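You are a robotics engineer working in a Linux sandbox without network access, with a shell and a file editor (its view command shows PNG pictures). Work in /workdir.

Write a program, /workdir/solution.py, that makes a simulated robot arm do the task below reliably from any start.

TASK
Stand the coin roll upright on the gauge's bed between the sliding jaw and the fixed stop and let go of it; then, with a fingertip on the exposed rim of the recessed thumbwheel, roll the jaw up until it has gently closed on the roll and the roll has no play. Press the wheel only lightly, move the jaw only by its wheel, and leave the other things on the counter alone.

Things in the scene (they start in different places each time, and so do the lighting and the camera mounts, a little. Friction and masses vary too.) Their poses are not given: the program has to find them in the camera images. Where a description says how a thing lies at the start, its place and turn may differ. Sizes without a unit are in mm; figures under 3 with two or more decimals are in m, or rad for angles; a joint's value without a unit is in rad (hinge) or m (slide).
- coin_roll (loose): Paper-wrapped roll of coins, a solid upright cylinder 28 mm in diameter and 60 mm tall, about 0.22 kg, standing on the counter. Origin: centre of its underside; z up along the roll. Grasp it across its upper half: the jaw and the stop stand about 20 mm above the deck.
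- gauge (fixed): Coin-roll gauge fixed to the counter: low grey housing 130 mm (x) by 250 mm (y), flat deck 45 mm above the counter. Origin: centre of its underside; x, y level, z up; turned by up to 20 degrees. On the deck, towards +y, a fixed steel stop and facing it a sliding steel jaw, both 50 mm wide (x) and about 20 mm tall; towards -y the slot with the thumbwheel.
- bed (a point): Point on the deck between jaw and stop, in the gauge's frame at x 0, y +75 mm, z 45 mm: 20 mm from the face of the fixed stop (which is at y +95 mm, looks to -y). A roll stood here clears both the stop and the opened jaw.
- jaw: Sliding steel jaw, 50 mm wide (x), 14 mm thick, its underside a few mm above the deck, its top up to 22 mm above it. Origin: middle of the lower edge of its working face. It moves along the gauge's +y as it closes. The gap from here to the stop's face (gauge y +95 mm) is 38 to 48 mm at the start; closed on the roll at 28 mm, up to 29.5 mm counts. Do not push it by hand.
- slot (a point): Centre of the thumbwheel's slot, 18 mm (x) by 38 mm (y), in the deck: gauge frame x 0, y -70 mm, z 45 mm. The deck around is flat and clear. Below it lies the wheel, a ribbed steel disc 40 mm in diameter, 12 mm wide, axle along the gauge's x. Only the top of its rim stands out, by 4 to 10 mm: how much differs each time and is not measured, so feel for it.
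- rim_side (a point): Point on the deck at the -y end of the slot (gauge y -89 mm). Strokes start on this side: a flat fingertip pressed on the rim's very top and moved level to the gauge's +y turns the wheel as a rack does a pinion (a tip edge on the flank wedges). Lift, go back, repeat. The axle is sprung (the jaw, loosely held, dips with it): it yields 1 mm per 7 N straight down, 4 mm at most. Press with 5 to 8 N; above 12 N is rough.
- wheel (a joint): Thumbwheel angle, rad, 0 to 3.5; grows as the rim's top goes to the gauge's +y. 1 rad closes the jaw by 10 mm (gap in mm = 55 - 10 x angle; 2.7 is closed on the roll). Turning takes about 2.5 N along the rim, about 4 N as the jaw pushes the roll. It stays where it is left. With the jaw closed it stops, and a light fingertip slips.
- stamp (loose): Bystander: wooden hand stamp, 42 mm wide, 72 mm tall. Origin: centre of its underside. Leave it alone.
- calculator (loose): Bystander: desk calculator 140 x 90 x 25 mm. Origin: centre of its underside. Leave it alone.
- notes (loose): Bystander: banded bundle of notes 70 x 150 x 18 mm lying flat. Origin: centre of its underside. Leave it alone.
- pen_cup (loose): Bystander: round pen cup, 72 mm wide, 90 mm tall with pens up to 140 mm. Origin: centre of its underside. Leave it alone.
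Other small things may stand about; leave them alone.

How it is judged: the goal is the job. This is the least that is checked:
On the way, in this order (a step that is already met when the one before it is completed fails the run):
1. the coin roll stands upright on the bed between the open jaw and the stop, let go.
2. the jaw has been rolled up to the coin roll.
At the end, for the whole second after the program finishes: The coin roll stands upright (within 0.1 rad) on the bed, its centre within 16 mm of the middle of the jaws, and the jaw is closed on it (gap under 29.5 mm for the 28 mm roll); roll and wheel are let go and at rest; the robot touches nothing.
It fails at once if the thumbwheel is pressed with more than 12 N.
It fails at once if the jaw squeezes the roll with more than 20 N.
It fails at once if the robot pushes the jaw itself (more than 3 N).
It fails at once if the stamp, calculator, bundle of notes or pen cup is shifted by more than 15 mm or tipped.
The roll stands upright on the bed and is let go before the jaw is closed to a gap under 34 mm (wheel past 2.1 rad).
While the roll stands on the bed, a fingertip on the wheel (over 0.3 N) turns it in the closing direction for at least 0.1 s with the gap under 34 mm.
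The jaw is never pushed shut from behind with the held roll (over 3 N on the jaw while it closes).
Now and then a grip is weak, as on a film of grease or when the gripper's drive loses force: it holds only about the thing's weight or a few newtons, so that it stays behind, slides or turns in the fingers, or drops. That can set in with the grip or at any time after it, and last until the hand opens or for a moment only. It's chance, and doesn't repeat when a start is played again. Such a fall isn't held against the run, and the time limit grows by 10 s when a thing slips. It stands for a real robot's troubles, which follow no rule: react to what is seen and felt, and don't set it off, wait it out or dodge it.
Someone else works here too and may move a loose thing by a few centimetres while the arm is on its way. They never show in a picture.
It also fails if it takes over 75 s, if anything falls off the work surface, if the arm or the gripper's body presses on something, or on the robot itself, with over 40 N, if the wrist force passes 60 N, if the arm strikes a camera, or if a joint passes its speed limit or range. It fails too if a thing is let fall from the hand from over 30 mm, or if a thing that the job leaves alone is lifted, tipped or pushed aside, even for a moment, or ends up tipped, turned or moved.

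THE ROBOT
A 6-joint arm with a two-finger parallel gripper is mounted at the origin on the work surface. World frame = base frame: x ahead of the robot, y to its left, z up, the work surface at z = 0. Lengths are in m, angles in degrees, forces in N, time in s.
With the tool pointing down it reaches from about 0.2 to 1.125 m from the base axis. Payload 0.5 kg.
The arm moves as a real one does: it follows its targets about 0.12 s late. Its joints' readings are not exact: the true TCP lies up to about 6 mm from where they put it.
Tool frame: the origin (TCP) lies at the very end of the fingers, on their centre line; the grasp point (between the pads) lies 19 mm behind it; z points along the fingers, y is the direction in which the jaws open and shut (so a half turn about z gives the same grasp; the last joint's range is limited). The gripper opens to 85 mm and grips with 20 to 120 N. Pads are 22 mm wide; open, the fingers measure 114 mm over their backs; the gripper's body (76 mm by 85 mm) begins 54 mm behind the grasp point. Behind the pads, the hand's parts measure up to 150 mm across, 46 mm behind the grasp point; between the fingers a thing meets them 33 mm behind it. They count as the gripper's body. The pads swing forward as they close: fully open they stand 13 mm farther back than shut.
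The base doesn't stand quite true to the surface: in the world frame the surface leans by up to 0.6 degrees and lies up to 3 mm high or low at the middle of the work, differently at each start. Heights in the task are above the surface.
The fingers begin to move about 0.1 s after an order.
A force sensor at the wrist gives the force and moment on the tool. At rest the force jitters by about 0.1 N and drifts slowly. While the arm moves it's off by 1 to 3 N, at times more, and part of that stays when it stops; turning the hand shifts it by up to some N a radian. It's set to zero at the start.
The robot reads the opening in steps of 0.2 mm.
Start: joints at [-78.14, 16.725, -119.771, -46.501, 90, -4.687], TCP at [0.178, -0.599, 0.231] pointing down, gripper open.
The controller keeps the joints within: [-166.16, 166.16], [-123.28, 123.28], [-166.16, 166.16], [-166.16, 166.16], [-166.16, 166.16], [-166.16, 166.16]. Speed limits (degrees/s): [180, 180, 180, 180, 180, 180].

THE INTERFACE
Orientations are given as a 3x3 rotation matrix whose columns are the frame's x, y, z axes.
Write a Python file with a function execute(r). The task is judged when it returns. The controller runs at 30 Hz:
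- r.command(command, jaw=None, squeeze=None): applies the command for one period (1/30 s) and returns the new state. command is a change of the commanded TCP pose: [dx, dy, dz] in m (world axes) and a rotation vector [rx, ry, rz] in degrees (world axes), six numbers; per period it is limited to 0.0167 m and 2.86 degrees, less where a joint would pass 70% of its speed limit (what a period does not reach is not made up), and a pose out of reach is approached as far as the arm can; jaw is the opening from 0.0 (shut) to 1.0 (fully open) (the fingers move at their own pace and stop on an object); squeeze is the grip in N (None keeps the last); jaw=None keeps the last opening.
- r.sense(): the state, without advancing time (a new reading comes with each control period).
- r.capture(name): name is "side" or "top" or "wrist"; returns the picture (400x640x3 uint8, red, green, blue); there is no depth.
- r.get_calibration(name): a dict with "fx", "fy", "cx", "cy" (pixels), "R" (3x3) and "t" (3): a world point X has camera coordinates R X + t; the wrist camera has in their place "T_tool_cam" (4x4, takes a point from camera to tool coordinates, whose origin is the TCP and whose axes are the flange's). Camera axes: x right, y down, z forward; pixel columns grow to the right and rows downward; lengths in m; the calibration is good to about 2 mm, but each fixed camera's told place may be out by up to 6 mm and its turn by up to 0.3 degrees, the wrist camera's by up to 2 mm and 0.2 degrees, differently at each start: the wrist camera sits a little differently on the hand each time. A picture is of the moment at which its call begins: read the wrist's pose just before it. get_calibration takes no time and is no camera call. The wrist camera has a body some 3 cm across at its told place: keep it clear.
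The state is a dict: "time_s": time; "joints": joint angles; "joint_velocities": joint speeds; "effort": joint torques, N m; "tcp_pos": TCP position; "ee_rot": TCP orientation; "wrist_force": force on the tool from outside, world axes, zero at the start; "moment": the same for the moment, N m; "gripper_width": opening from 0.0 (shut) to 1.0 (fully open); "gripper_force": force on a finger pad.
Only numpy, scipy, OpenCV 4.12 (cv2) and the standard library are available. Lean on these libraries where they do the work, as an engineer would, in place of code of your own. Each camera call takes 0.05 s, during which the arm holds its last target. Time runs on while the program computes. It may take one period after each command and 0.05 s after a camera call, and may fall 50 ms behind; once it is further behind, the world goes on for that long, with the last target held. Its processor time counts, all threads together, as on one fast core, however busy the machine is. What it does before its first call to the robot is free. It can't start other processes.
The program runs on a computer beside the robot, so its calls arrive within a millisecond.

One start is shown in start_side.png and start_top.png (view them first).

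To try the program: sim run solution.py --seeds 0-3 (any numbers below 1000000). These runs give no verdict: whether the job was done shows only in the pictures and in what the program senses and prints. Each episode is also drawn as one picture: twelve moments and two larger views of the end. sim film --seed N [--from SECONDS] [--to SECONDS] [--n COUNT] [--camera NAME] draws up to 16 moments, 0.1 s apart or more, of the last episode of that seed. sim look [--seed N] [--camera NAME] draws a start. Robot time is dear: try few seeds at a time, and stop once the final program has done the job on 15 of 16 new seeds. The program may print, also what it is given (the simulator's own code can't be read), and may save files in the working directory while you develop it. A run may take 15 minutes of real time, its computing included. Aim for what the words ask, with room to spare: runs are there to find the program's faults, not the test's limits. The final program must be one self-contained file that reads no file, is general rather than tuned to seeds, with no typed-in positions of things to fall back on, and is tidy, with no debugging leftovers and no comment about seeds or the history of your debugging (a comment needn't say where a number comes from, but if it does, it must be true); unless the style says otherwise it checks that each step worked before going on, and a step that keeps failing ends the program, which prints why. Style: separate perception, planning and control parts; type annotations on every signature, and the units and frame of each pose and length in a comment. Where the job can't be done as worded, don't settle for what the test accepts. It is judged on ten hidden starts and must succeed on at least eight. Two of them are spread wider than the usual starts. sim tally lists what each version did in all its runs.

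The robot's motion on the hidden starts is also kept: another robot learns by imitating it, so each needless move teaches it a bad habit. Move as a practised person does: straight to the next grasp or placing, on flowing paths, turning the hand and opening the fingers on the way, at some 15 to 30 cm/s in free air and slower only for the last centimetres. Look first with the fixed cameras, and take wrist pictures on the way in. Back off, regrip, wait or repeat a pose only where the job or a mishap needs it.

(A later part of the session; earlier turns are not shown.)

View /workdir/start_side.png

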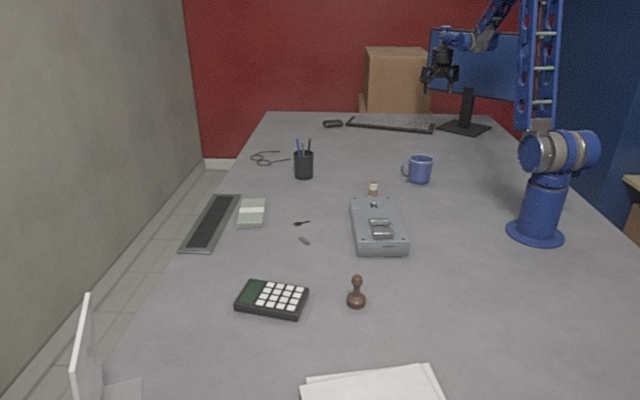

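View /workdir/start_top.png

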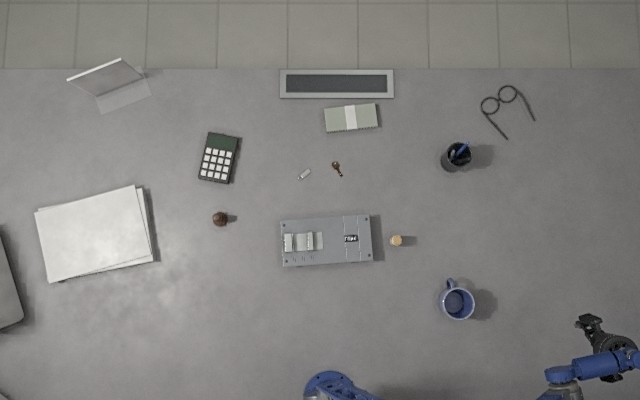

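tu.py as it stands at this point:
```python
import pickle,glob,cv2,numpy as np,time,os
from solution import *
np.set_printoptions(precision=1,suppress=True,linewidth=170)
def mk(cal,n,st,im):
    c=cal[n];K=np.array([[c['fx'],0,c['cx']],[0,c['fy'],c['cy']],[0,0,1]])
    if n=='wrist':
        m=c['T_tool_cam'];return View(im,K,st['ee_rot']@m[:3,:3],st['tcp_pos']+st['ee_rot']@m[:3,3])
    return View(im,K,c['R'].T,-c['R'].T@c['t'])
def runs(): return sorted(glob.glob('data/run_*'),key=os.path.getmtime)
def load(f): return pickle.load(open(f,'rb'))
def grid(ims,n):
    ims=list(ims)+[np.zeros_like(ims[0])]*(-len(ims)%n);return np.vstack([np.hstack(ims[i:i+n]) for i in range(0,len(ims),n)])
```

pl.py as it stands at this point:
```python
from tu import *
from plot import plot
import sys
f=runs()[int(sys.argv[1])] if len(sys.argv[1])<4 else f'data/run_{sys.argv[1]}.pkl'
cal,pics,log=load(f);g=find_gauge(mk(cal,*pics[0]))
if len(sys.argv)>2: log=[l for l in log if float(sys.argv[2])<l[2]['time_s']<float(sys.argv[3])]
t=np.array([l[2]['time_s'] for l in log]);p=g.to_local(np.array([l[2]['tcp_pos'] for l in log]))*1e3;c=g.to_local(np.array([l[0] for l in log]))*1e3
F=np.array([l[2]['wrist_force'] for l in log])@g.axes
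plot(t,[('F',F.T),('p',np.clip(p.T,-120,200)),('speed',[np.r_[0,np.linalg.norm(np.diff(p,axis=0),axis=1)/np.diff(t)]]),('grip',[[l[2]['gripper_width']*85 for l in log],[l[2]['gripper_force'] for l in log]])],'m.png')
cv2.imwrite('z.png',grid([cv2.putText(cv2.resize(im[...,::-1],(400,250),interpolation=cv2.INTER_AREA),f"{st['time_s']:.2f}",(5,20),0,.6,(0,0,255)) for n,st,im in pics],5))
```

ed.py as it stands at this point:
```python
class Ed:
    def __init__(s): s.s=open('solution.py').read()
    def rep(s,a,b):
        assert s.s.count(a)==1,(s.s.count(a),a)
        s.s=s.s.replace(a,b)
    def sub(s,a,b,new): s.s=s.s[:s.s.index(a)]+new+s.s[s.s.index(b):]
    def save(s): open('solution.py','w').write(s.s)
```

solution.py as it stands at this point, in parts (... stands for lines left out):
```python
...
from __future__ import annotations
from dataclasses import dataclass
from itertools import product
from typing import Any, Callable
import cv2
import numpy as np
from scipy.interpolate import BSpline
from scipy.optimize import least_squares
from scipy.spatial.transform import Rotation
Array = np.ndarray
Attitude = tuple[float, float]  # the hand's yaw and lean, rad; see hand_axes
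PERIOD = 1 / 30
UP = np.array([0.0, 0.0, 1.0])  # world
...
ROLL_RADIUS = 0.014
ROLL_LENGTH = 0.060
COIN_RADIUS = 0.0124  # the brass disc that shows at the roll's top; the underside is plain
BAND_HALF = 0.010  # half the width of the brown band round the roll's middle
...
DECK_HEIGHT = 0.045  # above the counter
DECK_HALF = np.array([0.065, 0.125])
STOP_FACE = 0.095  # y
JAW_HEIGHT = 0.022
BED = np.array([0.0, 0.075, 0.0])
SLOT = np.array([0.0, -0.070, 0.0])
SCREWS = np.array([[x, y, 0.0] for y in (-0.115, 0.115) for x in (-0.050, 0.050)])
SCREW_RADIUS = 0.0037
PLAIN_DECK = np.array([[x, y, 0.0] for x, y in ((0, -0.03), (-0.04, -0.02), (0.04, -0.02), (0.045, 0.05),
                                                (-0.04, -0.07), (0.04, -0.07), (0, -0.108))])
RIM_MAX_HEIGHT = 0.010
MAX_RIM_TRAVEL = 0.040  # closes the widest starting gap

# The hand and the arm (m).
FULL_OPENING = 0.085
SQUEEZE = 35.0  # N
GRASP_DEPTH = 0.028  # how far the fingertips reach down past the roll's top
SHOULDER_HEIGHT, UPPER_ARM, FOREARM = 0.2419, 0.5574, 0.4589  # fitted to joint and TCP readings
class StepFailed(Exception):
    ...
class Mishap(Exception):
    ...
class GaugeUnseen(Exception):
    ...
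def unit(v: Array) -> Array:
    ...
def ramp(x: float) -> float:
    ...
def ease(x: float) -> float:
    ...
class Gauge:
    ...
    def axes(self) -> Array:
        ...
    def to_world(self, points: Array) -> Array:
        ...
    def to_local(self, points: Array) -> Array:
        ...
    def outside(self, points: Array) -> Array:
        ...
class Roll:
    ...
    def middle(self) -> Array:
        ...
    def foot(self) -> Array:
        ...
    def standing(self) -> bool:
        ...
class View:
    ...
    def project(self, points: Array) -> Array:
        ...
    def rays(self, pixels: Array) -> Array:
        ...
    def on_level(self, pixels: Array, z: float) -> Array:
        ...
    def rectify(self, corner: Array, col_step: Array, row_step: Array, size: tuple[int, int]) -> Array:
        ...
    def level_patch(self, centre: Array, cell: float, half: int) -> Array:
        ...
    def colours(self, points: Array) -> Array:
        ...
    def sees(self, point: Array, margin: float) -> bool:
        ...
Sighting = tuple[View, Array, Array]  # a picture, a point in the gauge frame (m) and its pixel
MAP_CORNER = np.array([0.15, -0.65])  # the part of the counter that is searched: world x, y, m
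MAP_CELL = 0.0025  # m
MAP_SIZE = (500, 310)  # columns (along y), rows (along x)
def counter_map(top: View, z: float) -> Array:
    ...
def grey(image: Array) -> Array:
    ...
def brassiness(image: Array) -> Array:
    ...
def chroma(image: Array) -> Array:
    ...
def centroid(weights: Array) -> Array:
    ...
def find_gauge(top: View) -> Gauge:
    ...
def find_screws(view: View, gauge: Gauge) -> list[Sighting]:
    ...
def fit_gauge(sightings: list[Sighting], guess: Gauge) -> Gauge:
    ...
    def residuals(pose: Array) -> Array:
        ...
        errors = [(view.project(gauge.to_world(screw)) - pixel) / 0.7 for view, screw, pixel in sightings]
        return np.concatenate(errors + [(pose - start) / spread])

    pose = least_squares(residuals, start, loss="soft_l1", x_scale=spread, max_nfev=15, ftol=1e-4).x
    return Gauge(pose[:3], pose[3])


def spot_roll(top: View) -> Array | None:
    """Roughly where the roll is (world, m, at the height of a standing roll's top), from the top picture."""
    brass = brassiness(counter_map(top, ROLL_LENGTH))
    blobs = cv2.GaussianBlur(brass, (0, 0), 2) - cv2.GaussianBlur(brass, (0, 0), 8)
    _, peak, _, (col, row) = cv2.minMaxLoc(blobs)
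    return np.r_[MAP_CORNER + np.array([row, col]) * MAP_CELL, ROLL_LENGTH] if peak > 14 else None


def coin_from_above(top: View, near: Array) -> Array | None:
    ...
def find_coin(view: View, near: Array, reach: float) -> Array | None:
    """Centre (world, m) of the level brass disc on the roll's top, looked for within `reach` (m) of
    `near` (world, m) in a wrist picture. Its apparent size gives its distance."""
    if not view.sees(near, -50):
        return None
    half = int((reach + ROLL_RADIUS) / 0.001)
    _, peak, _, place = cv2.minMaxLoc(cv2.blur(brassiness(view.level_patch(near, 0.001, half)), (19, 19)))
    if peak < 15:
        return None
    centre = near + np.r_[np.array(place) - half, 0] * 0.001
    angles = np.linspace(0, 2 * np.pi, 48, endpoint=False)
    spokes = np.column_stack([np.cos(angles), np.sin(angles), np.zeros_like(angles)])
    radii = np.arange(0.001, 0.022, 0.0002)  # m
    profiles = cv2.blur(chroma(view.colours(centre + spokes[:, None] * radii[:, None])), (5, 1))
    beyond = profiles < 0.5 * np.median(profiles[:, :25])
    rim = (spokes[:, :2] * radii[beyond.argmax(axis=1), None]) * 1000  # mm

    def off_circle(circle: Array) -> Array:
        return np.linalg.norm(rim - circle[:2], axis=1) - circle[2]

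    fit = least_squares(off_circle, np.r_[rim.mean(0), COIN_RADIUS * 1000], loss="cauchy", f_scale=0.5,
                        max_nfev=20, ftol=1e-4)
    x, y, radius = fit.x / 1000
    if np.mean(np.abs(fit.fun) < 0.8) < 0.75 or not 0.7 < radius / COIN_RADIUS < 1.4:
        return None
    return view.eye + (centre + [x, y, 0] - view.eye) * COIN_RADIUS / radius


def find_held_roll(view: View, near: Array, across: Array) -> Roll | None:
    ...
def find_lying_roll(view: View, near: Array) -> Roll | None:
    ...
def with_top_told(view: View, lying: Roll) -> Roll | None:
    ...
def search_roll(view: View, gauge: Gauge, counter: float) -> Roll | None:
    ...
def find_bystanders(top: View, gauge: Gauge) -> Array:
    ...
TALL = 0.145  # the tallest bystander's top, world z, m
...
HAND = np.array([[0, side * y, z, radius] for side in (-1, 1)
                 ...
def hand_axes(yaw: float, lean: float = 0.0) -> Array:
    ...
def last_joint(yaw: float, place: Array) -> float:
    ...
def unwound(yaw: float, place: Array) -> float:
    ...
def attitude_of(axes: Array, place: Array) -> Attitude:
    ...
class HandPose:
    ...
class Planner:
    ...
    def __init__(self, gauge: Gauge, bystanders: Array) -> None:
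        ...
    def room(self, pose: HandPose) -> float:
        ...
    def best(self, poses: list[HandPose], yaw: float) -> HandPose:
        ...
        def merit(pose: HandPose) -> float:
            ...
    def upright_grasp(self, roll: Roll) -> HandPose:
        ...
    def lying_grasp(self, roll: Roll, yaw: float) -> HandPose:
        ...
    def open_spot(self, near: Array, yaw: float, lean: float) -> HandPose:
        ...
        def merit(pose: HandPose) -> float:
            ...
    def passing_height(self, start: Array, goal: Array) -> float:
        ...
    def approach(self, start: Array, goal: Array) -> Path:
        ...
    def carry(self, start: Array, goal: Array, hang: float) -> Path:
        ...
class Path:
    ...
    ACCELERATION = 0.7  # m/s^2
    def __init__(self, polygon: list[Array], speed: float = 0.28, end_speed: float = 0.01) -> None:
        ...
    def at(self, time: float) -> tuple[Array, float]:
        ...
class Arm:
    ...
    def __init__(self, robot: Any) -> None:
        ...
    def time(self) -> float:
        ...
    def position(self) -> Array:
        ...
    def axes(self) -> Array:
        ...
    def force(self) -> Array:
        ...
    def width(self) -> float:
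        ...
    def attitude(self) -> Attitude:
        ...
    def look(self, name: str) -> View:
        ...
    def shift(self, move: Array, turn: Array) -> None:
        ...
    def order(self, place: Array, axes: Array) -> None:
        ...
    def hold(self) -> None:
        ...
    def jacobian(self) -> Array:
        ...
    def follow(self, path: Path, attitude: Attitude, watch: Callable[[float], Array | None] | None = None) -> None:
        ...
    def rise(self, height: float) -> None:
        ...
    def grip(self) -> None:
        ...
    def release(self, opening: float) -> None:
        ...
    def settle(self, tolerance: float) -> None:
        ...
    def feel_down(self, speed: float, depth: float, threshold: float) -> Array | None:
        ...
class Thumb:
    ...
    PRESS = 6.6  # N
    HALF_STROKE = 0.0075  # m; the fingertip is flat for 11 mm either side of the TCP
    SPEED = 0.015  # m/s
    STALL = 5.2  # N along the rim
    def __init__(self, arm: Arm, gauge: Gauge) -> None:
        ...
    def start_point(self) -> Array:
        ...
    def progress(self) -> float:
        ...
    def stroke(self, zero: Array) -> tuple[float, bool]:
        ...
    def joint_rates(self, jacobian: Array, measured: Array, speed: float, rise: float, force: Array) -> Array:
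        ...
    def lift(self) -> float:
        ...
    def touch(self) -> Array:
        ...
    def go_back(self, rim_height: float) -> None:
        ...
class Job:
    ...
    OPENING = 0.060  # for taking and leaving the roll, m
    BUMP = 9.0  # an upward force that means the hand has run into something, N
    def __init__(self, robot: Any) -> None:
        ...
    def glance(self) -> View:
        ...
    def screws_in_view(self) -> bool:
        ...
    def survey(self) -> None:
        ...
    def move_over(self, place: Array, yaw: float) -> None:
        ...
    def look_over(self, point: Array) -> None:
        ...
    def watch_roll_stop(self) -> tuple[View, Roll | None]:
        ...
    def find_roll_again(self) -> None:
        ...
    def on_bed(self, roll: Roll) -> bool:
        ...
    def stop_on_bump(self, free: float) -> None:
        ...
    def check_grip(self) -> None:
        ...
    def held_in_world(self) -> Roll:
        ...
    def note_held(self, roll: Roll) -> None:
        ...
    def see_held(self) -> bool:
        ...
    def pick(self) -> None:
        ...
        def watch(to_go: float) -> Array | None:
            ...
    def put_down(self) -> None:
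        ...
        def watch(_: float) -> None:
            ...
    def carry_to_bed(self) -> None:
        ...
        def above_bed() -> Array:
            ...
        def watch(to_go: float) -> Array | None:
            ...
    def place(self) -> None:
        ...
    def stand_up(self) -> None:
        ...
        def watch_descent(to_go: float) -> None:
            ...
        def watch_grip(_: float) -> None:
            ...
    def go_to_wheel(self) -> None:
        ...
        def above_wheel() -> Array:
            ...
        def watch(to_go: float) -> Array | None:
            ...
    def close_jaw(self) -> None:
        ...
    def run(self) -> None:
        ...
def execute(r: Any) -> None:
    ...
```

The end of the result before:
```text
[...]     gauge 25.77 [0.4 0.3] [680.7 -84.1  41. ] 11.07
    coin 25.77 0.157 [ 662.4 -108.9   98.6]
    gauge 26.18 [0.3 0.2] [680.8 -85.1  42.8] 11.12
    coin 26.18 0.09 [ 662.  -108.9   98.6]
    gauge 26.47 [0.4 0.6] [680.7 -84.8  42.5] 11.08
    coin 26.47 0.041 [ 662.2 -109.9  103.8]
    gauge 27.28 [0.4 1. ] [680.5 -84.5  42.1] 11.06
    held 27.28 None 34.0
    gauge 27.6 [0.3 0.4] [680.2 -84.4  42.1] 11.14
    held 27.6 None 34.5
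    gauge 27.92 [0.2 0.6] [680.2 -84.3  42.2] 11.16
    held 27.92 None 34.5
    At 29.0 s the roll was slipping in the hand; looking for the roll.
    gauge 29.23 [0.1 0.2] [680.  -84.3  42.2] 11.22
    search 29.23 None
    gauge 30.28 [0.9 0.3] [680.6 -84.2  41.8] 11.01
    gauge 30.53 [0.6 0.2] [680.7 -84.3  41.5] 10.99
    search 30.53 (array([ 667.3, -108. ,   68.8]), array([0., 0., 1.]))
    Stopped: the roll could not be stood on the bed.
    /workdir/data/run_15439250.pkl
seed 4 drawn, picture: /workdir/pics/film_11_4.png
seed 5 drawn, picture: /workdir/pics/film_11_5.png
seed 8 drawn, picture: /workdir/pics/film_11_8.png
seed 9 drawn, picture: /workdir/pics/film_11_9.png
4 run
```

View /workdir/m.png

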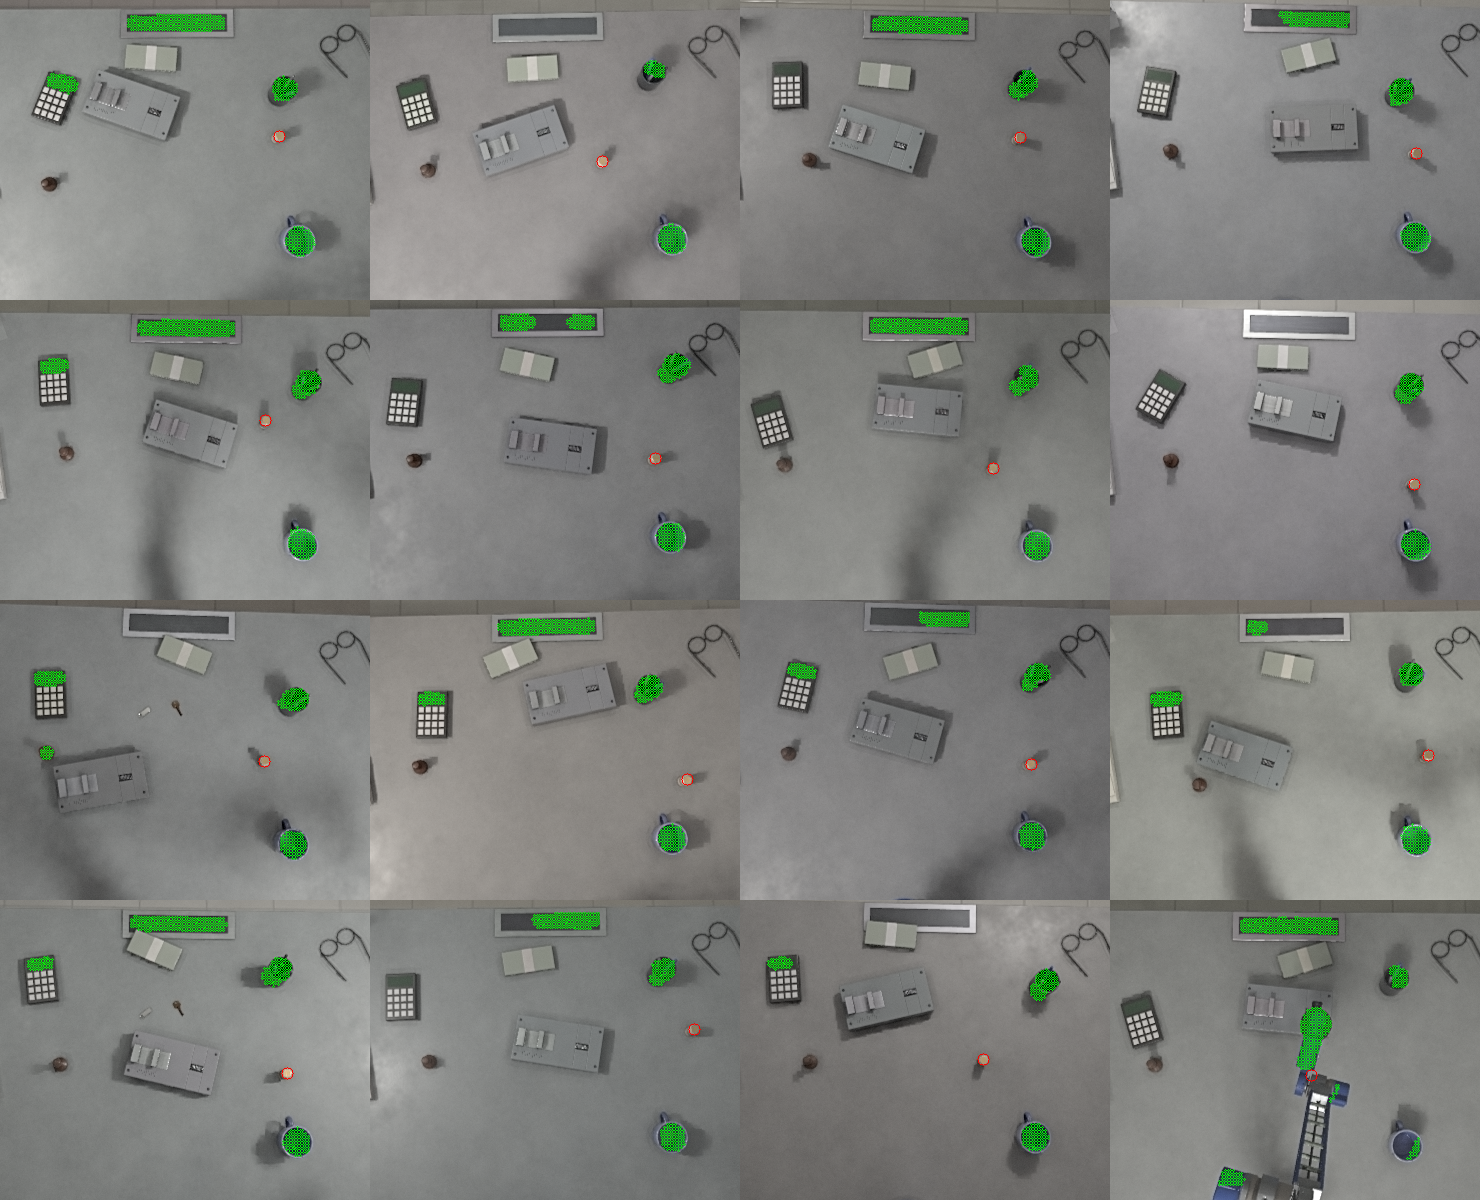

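```bash
cd /workdir; python3 - <<'E'
from tu import *
o=[]
for f in ['15406305','15416506','15415495','15439250']:
    cal,pics,log=load(f'data/run_{f}.pkl')
    F=np.array([l[2]['wrist_force'] for l in log]);t=np.array([l[2]['time_s'] for l in log]);n=np.linalg.norm(F,axis=1)
    print(f,[(round(t[i],2),F[i].round(1).tolist()) for i in np.where(n>10.5)[0]][:14])
    for n,st,im in [p for p in pics if p[1]['gripper_force']>10][:3:2]:
        o.append(cv2.resize(im[200:330,270:380,::-1],None,fx=4,fy=4,interpolation=cv2.INTER_CUBIC))
        v=mk(cal,n,st,im);print(find_coin(v,st['tcp_pos']+.028*UP,.025))
        c=chroma(im[200:330,270:380].astype(np.float32));o.append(cv2.resize(cv2.cvtColor(np.clip(c*400+50,0,255).astype(np.uint8),cv2.COLOR_GRAY2BGR),None,fx=4,fy=4))
cv2.imwrite('z2.png',cv2.resize(grid(o,8),None,fx=.55,fy=.55))
E
python3 pl.py 15416506 2 9
```

View /workdir/z2.png

View /workdir/m.png

```text
15406305 [(np.float64(3.5), [-2.1, 2.3, 10.1])]
[ 0.6 -0.3  0.1]
[ 0.6 -0.2  0.2]
15416506 [(np.float64(5.65), [-6.6, -0.3, 11.7]), (np.float64(5.68), [-7.6, 0.1, 19.1]), (np.float64(5.72), [-7.1, -0.0, 17.9]), (np.float64(5.75), [-7.1, -0.4, 17.6]), (np.float64(17.8), [-5.2, -6.9, 6.2]), (np.float64(23.28), [-6.4, -5.0, 6.6]), (np.float64(23.35), [-5.5, -6.2, 6.7])]
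[ 0.5 -0.3  0.1]
[ 0.5 -0.2  0.2]
15415495 [(np.float64(3.23), [-1.8, 3.5, 9.8]), (np.float64(6.87), [-3.9, -2.0, 9.9]), (np.float64(6.9), [-4.5, -3.0, 13.3]), (np.float64(6.93), [-4.7, -3.5, 15.2]), (np.float64(6.97), [-4.6, -3.7, 15.4])]
[ 0.5 -0.3  0.1]
[ 0.5 -0.1  0.2]
15439250 [(np.float64(3.75), [-3.6, 0.6, 13.4]), (np.float64(3.78), [-5.8, 4.3, 20.2]), (np.float64(3.82), [-4.1, 3.9, 19.9]), (np.float64(3.85), [-5.5, 4.8, 22.3]), (np.float64(9.08), [-3.6, 1.7, 11.1]), (np.float64(9.12), [-5.2, 2.2, 15.8]), (np.float64(9.15), [-4.7, 2.3, 16.0]), (np.float64(14.57), [-3.7, 0.7, 10.3]), (np.float64(14.6), [-3.5, 0.5, 11.3]), (np.float64(14.63), [-4.3, 0.7, 12.0]), (np.float64(19.17), [-4.8, 0.2, 10.6]), (np.float64(19.2), [-4.5, 0.6, 12.0]), (np.float64(19.23), [-4.5, 0.6, 12.2]), (np.float64(24.08), [-4.1, 0.6, 10.5])]
None
None
```

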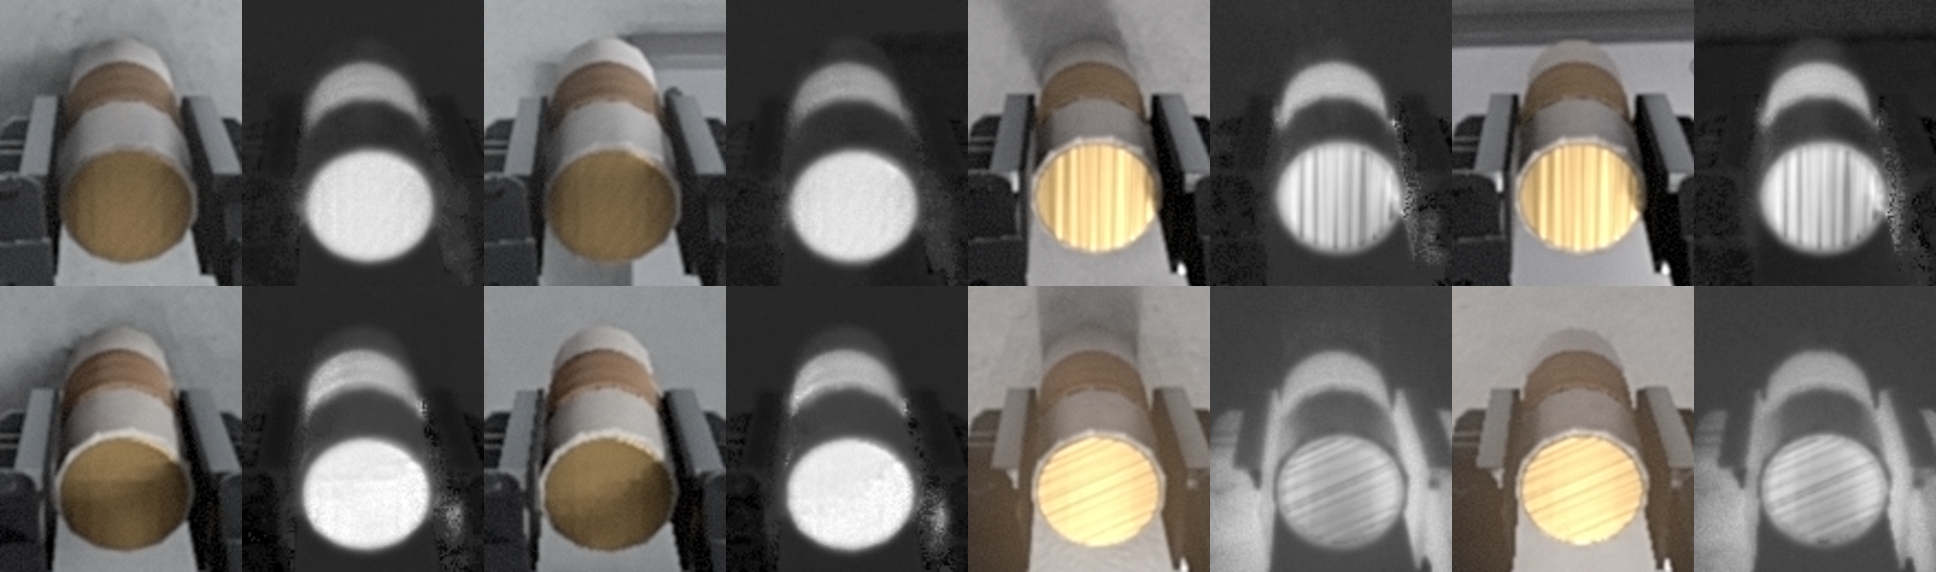

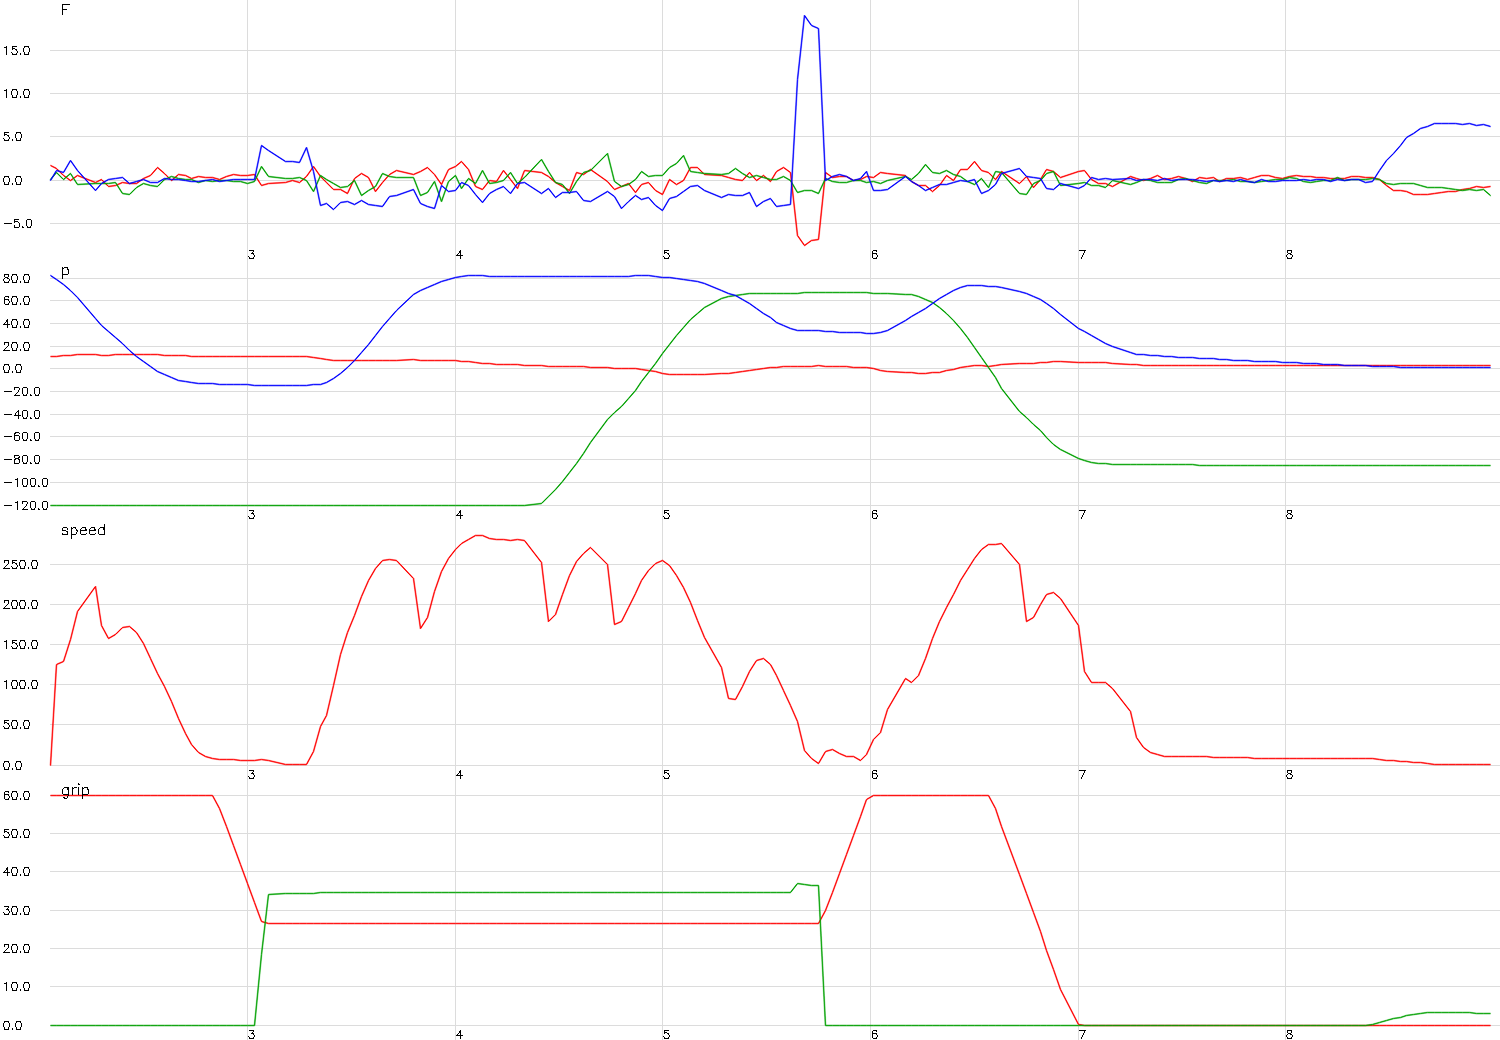

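```bash
cd /workdir; python3 - <<'E'
from ed import Ed
e=Ed()
e.rep("SCREW_RADIUS = 0.0037\n","SCREW_RADIUS = 0.0037\nSCALE = np.array([-0.0457, 0.040, 0.0])  # middle of the scale's first tick; the ticks run on beside the bed\n")
e.rep('''def spot_roll(''','''def scale_offset(view: View, gauge: Gauge) -> Array | None:
    """How far (world, m) the scale beside the bed lies, in a wrist picture, from where `gauge` puts it."""
    cell, reach = 0.0004, 15  # m; search half-width in cells
    y, x = np.mgrid[-20:72, -27:28] * cell  # from the first tick, m
    tick = np.round(y / 0.005)
    length = np.where(tick % 5 == 0, 0.015, 0.010) * (tick >= 0)
    template = -(np.exp(-((y - tick * 0.005) / 0.0007) ** 2) * (np.abs(x) < length / 2)).astype(np.float32)
    steps = gauge.axes.T[:2] * cell
    corner = gauge.to_world(SCALE + [x[0, 0], y[0, 0], 0]) - reach * steps.sum(0)
    level = np.log(grey(view.rectify(corner, *steps, (x.shape[1] + 2 * reach, x.shape[0] + 2 * reach))) + 10)
    lines = np.clip(level - cv2.blur(level, (1, 13)), -0.15, 0.15)
    match = cv2.matchTemplate(lines, template - cv2.blur(template, (1, 13)), cv2.TM_CCOEFF_NORMED)
    _, peak, _, (col, row) = cv2.minMaxLoc(match)
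    scale_offset.q = peak, np.delete(match, range(max(row - 5, 0), min(row + 6, 31)), 0).max()  # DEV
    return (np.array([col, row]) - reach) @ steps if peak > 0.6 else None


def spot_roll(''')
e.rep('''    profiles = cv2.blur(chroma(view.colours(centre + spokes[:, None] * radii[:, None])), (5, 1))
    beyond = profiles < 0.5 * np.median(profiles[:, :25])
''','''    colours = view.colours(centre + spokes[:, None] * radii[:, None])
    profiles = cv2.blur(brassiness(colours) / np.sqrt(grey(colours) + 1), (5, 1))  # tolerates shade and glow
    beyond = profiles < 0.55 * np.percentile(profiles[:, :45], 40)
''')
e.save()
E
python3 - <<'E'
from tu import *
for f in runs():
    cal,pics,log=load(f);top=mk(cal,*pics[0]);g=find_gauge(top);print(f);S=[]
    for n,st,im in pics[1:(14 if '9250' in f else 99)]:
        v=mk(cal,n,st,im)
        if n!='wrist':continue
        s=find_screws(v,g)
        if len(s)>1:S+=s;g=fit_gauge(S[-7:],g)
        out=[round(st['time_s'],2)]
        if st['gripper_force']>10:
            h=find_held_roll(v,st['tcp_pos']+.026*UP,st['ee_rot'][:,1]);out+=['held',h and ((h.top-st['tcp_pos'])@st['ee_rot']*1e3,(h.foot-st['tcp_pos'])@st['ee_rot']*1e3,round(float(h.top[2])*1e3,1))]
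        else:
            h=search_roll(v,g,g.origin[2]-.045);out+=[h and (h.top*1e3,g.to_local(h.top)*1e3,round(float(np.linalg.norm(v.eye-h.top)),3))]
        y=g.to_local(st['tcp_pos'])[1]
        if S and y>-.04:
            o=scale_offset(v,g);out+=['SCALE',round(y*1e3),None if o is None else o@g.axes*1e3,np.array(scale_offset.q)*100]
        print(*[str(x).replace('array','') for x in out])
E
```

```text
data/run_15067461.pkl
1.68 (([ 518.1, -136.6,   14. ]), ([ -90.1, -196.1,  -31. ]), 0.41)
1.93 (([ 482.4, -162. ,   46.1]), ([-131.7, -209.6,    1.1]), 0.319)
2.18 (([ 480.8, -166.5,   52.5]), ([-134.6, -213.4,    7.5]), 0.271)
2.43 (([ 480.6, -167.8,   55.4]), ([-135.2, -214.6,   10.4]), 0.235)
3.52 held (([ -0.6,  -1.8, -24.1]), ([-0.6, -1.8, 35.9]), 60.0)
3.9 held (([ -0.8,  -1.8, -23.7]), ([-0.4, -2.5, 36.3]), 75.2)
4.22 held (([ -1. ,  -1.8, -23.4]), ([-0.4, -2.4, 36.6]), 138.1)
4.53 held (([ -1.3,  -1.8, -22.9]), ([-0.7, -2.2, 37.1]), 148.9)
4.85 held (([ -1.5,  -1.8, -22.7]), ([-0.7, -2.1, 37.3]), 148.7)
5.17 held (([ -1.5,  -1.8, -22.6]), ([-0.5, -1.7, 37.4]), 152.6) SCALE -3 None [26.  21.6]
5.48 held (([ -1.7,  -1.8, -22.4]), ([-0.8, -1.5, 37.5]), 153.2) SCALE 62 [ 1.2 -0.4  0. ] [90.  74.7]
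6.57 (([528.3, 135.1, 103.3]), ([ 1.3, 75.3, 59.6]), 0.141) SCALE 74 [ 1.2 -0.4  0. ] [94.5 78.2]
6.82 (([528.2, 135.5, 102.8]), ([ 1.3, 75.6, 59.1]), 0.147) SCALE 74 [ 1.2 -0.4  0. ] [93.8 75. ]
7.07 (([527.9, 135.7, 102.6]), ([ 1.1, 76. , 58.8]), 0.187) SCALE 37 [ 1.2 -0.4  0. ] [70.9 60.4]
7.32 None SCALE -28 None [11.2 10.7]
14.93 (([525.9, 142.2, 100.7]), ([ 1.2, 83.1, 56.9]), 0.236) SCALE 29 [0.8 0.  0. ] [86.5 72.7]
data/run_15070918.pkl
1.48 None
1.73 (([ 552.7, -302.1,   45.5]), ([  48. , -423.8,    0.5]), 0.328)
1.98 (([ 549.8, -306.6,   52.1]), ([  46.8, -428.9,    7.1]), 0.273)
2.27 (([ 548.8, -307.7,   55.1]), ([  46.3, -430.3,   10.1]), 0.226)
3.22 held (([ -1.7,   0.3, -23.4]), ([-0.6,  0.4, 36.6]), 58.3)
3.6 held (([ -1.6,   0.2, -23.6]), ([-0.4, -0.6, 36.4]), 72.8)
3.92 held (([ -1.7,   0.3, -23.4]), ([-0.5, -0.5, 36.6]), 136.8)
4.23 held (([ -1.8,   0.2, -23.3]), ([-0.5,  0. , 36.7]), 152.4)
4.55 held (([ -1.7,   0.3, -23.5]), ([-0.8, -0. , 36.5]), 152.4)
4.87 held (([ -1.8,   0.3, -23.3]), ([-0.5,  0.1, 36.7]), 153.1)
5.18 held (([ -1.8,   0.3, -23.2]), ([-0.5,  0.5, 36.7]), 157.5)
5.5 held (([ -1.7,   0.2, -23.5]), ([-0.4,  0.5, 36.5]), 158.5) SCALE -22 None [9.7 8.1]
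5.82 held (([ -1.6,   0.2, -23.7]), ([-0.5,  0.5, 36.3]), 158.6) SCALE 54 [1.2 0.8 0. ] [87.9 76.2]
6.93 (([670.4, 178.2, 106.3]), ([ 0.4, 75.3, 60.3]), 0.141) SCALE 74 [1.2 0.4 0. ] [93.4 76.9]
7.18 (([670.5, 178.2, 106.1]), ([ 0.6, 75.4, 60. ]), 0.147) SCALE 71 [1.2 0.4 0. ] [92.2 77.5]
7.43 (([670.6, 178.9, 105.7]), ([ 0.5, 76. , 59.6]), 0.19) SCALE 35 [1.6 0.8 0. ] [71.8 61.1]
7.68 None SCALE -32 None [10.7  9.4]
15.9 (([673.3, 185.9, 103.6]), ([ 0.8, 83.5, 57.4]), 0.237) SCALE 29 [1.6 0.8 0. ] [85.  72.5]
data/run_15124440.pkl
1.22 (([ 478.1, -335.9,   53.2]), ([ -99.3, -262.5,    8.2]), 0.366)
1.47 (([ 513.3, -331.1,   14. ]), ([ -63.8, -260. ,  -31. ]), 0.365)
1.72 (([ 478.3, -334.5,   45.9]), ([ -99. , -261.1,    0.9]), 0.284)
1.97 (([ 477.7, -335.6,   48.6]), ([ -99.7, -262.1,    3.6]), 0.235)
3.02 held (([ -2.2,  -0.1, -24.9]), ([-0.7, -0.1, 35.1]), 52.8)
4.65 (([ 505.1, -219. ,   49.2]), ([ -62.7, -147.2,    7.1]), 0.214)
5.15 (([ 505.1, -219.1,   49.6]), ([ -62.9, -147.4,    7.7]), 0.214)
5.65 (([ 505.2, -219. ,   49.6]), ([ -62.8, -147.4,    7.7]), 0.213)
6.15 (([ 505.1, -219. ,   49.4]), ([ -62.8, -147.4,    7.6]), 0.214)
data/run_15125515.pkl
1.45 None
1.7 (([ 472. , -228.4,   50.9]), ([-146.7, -222. ,    5.9]), 0.328)
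1.95 (([ 471.2, -231.8,   54.4]), ([-147.2, -225.4,    9.4]), 0.277)
2.2 (([ 470.7, -233.2,   57.3]), ([-147.6, -226.9,   12.3]), 0.237)
3.22 held (([ -2.4,   0.1, -21. ]), ([-1.7,  0.2, 39. ]), 62.5)
4.85 (([ 515.9, -108.8,   15.2]), ([-114. ,  -96.6,  -31. ]), 0.269)
5.35 (([ 516.1, -108.9,   15.3]), ([-113.9,  -96.6,  -31. ]), 0.268)
5.85 (([ 516. , -108.9,   15.3]), ([-114. ,  -96.7,  -31. ]), 0.268)
6.35 (([ 516. , -108.9,   15.3]), ([-114. ,  -96.6,  -31. ]), 0.268)
data/run_15406305.pkl
2.05 None
2.47 (([ 607.5, -254.7,   51. ]), ([ 103.4, -195.2,    6. ]), 0.233)
2.72 (([ 607. , -255.3,   53.7]), ([ 103.1, -195.8,    8.7]), 0.198)
3.53 held (([ -0.6,  -0.3, -27.8]), ([ 1.2, -0.2, 32.2]), 57.2)
4.15 held (([ -0.5,  -0.2, -28.1]), ([ 1.5, -0.6, 31.9]), 126.3)
4.47 held (([ -0.4,  -0.3, -28. ]), ([ 1.2, -0.6, 31.9]), 153.9)
4.78 held (([ -0.5,  -0.3, -27.8]), ([ 0.9, -0.6, 32.2]), 154.6)
5.1 held (([ -0.4,  -0.3, -28.1]), ([ 1. , -0.5, 31.9]), 155.7) SCALE -4 [ 0.  -0.4  0. ] [69.5 59.9]
5.48 held (([ -0.3,  -0.3, -28.1]), ([ 1.2,  0.2, 31.9]), 154.7) SCALE 67 [ 1.2 -0.   0. ] [91.5 75.5]
6.83 (([593.6,  30.7, 103. ]), ([ 1.6, 75.8, 58.1]), 0.138) SCALE 75 [ 1.2 -0.   0. ] [94.5 76.9]
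7.38 None SCALE -13 None [56.3 53.2]
data/run_15415495.pkl
1.72 None
2.1 (([ 496.9, -258.1,   51.1]), ([ -11.5, -452. ,    6.1]), 0.244)
2.35 (([ 496.8, -258.8,   53.3]), ([ -11.8, -452.7,    8.3]), 0.205)
3.27 held (([  0.2,  -1.1, -29.4]), ([ 1.3, -1. , 30.6]), 57.8)
3.88 held (([  0.3,  -1. , -29.5]), ([ 1.3, -1.4, 30.5]), 123.9)
4.5 held (([  0.2,  -1.1, -29.3]), ([ 1.1, -1.7, 30.6]), 152.9)
5.05 held (([  0.1,  -1.1, -29.2]), ([ 1.1, -1.8, 30.8]), 152.9)
5.37 held (([ -0.2,  -1.1, -28.9]), ([ 1.2, -1.7, 31.1]), 152.6)
5.95 held (([ -0.1,  -1. , -29.1]), ([ 1.3, -1.3, 30.9]), 150.0) SCALE 64 [ 1.6 -0.8  0. ] [90.4 74.4]
7.3 (([406.2, 261. , 103.8]), ([ 0.7, 75.5, 59.1]), 0.137) SCALE 75 [ 1.2 -1.2  0. ] [84.8 63.2]
7.85 None SCALE -8 None [26.7 25. ]
8.13 None
data/run_15416506.pkl
1.58 (([ 477.4, -323.3,   48.3]), ([  10.3, -303.6,    3.3]), 0.31)
1.97 (([ 476.6, -324.9,   51.7]), ([   9.8, -305.4,    6.7]), 0.245)
2.18 (([ 476.4, -325.4,   53.3]), ([   9.7, -305.9,    8.3]), 0.213)
3.1 held (([  0.3,  -0. , -25.8]), ([-1. ,  0.1, 34.2]), 56.6)
3.72 held (([ -0.4,   0.1, -24.8]), ([-1. , -0.3, 35.2]), 121.6)
4.33 held (([  0.2,  -0. , -25.6]), ([-1.1, -0.6, 34.4]), 152.5)
4.65 held (([  0.8,  -0.1, -26.5]), ([-0.6, -0.7, 33.4]), 153.1)
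5.2 held (([  1.2,  -0.1, -27.2]), ([-0.6, -0.3, 32.8]), 147.2) SCALE 61 [1.2 0.4 0. ] [89.3 73.5]
6.08 (([534. ,  43. , 104.9]), ([ 3. , 73.5, 63.7]), 0.14) SCALE 73 [0.8 0.4 0. ] [90.5 71.7]
6.63 None SCALE -10 None [31.8 31. ]
6.92 None
data/run_15439250.pkl
1.28 (([ 419.4, -401.6,   53. ]), ([-326.2, -265.6,    8. ]), 0.302)
1.63 (([ 398.7, -414.4,   55.5]), ([-349. , -274.1,   10.5]), 0.247)
1.92 (([ 398.8, -415.2,   58.5]), ([-349.1, -274.9,   13.5]), 0.201)
2.8 held (([  2.8,   0. , -32.5]), ([-0.1,  0.1, 27.4]), 67.6)
4.08 (([ 401.2, -421.1,   66.8]), ([-347.9, -281.1,   21.8]), 0.131)
4.33 (([ 401.2, -421.4,   67.2]), ([-347.8, -281.5,   22.2]), 0.13)
4.68 (([ 400.9, -420. ,   66.2]), ([-347.9, -280. ,   21.2]), 0.139)
5.2 (([ 400.1, -416.6,   58.1]), ([-348.1, -276.5,   13.1]), 0.222)
5.55 (([ 400. , -416.9,   58.5]), ([-348.2, -276.8,   13.5]), 0.209)
6.47 held (([  2.1,   0. , -30.9]), ([-0.3,  0.1, 29.1]), 67.1)
7.08 held (([  1.7,   0.1, -30.1]), ([-0.6, -0.3, 29.8]), 129.4)
7.7 held (([  2.5,  -0.1, -31.3]), ([-0.6, -0.3, 28.7]), 160.6)
9.25 (([ 516.6, -253.4,   69.9]), ([-202. , -139.1,   24.9]), 0.127)
```

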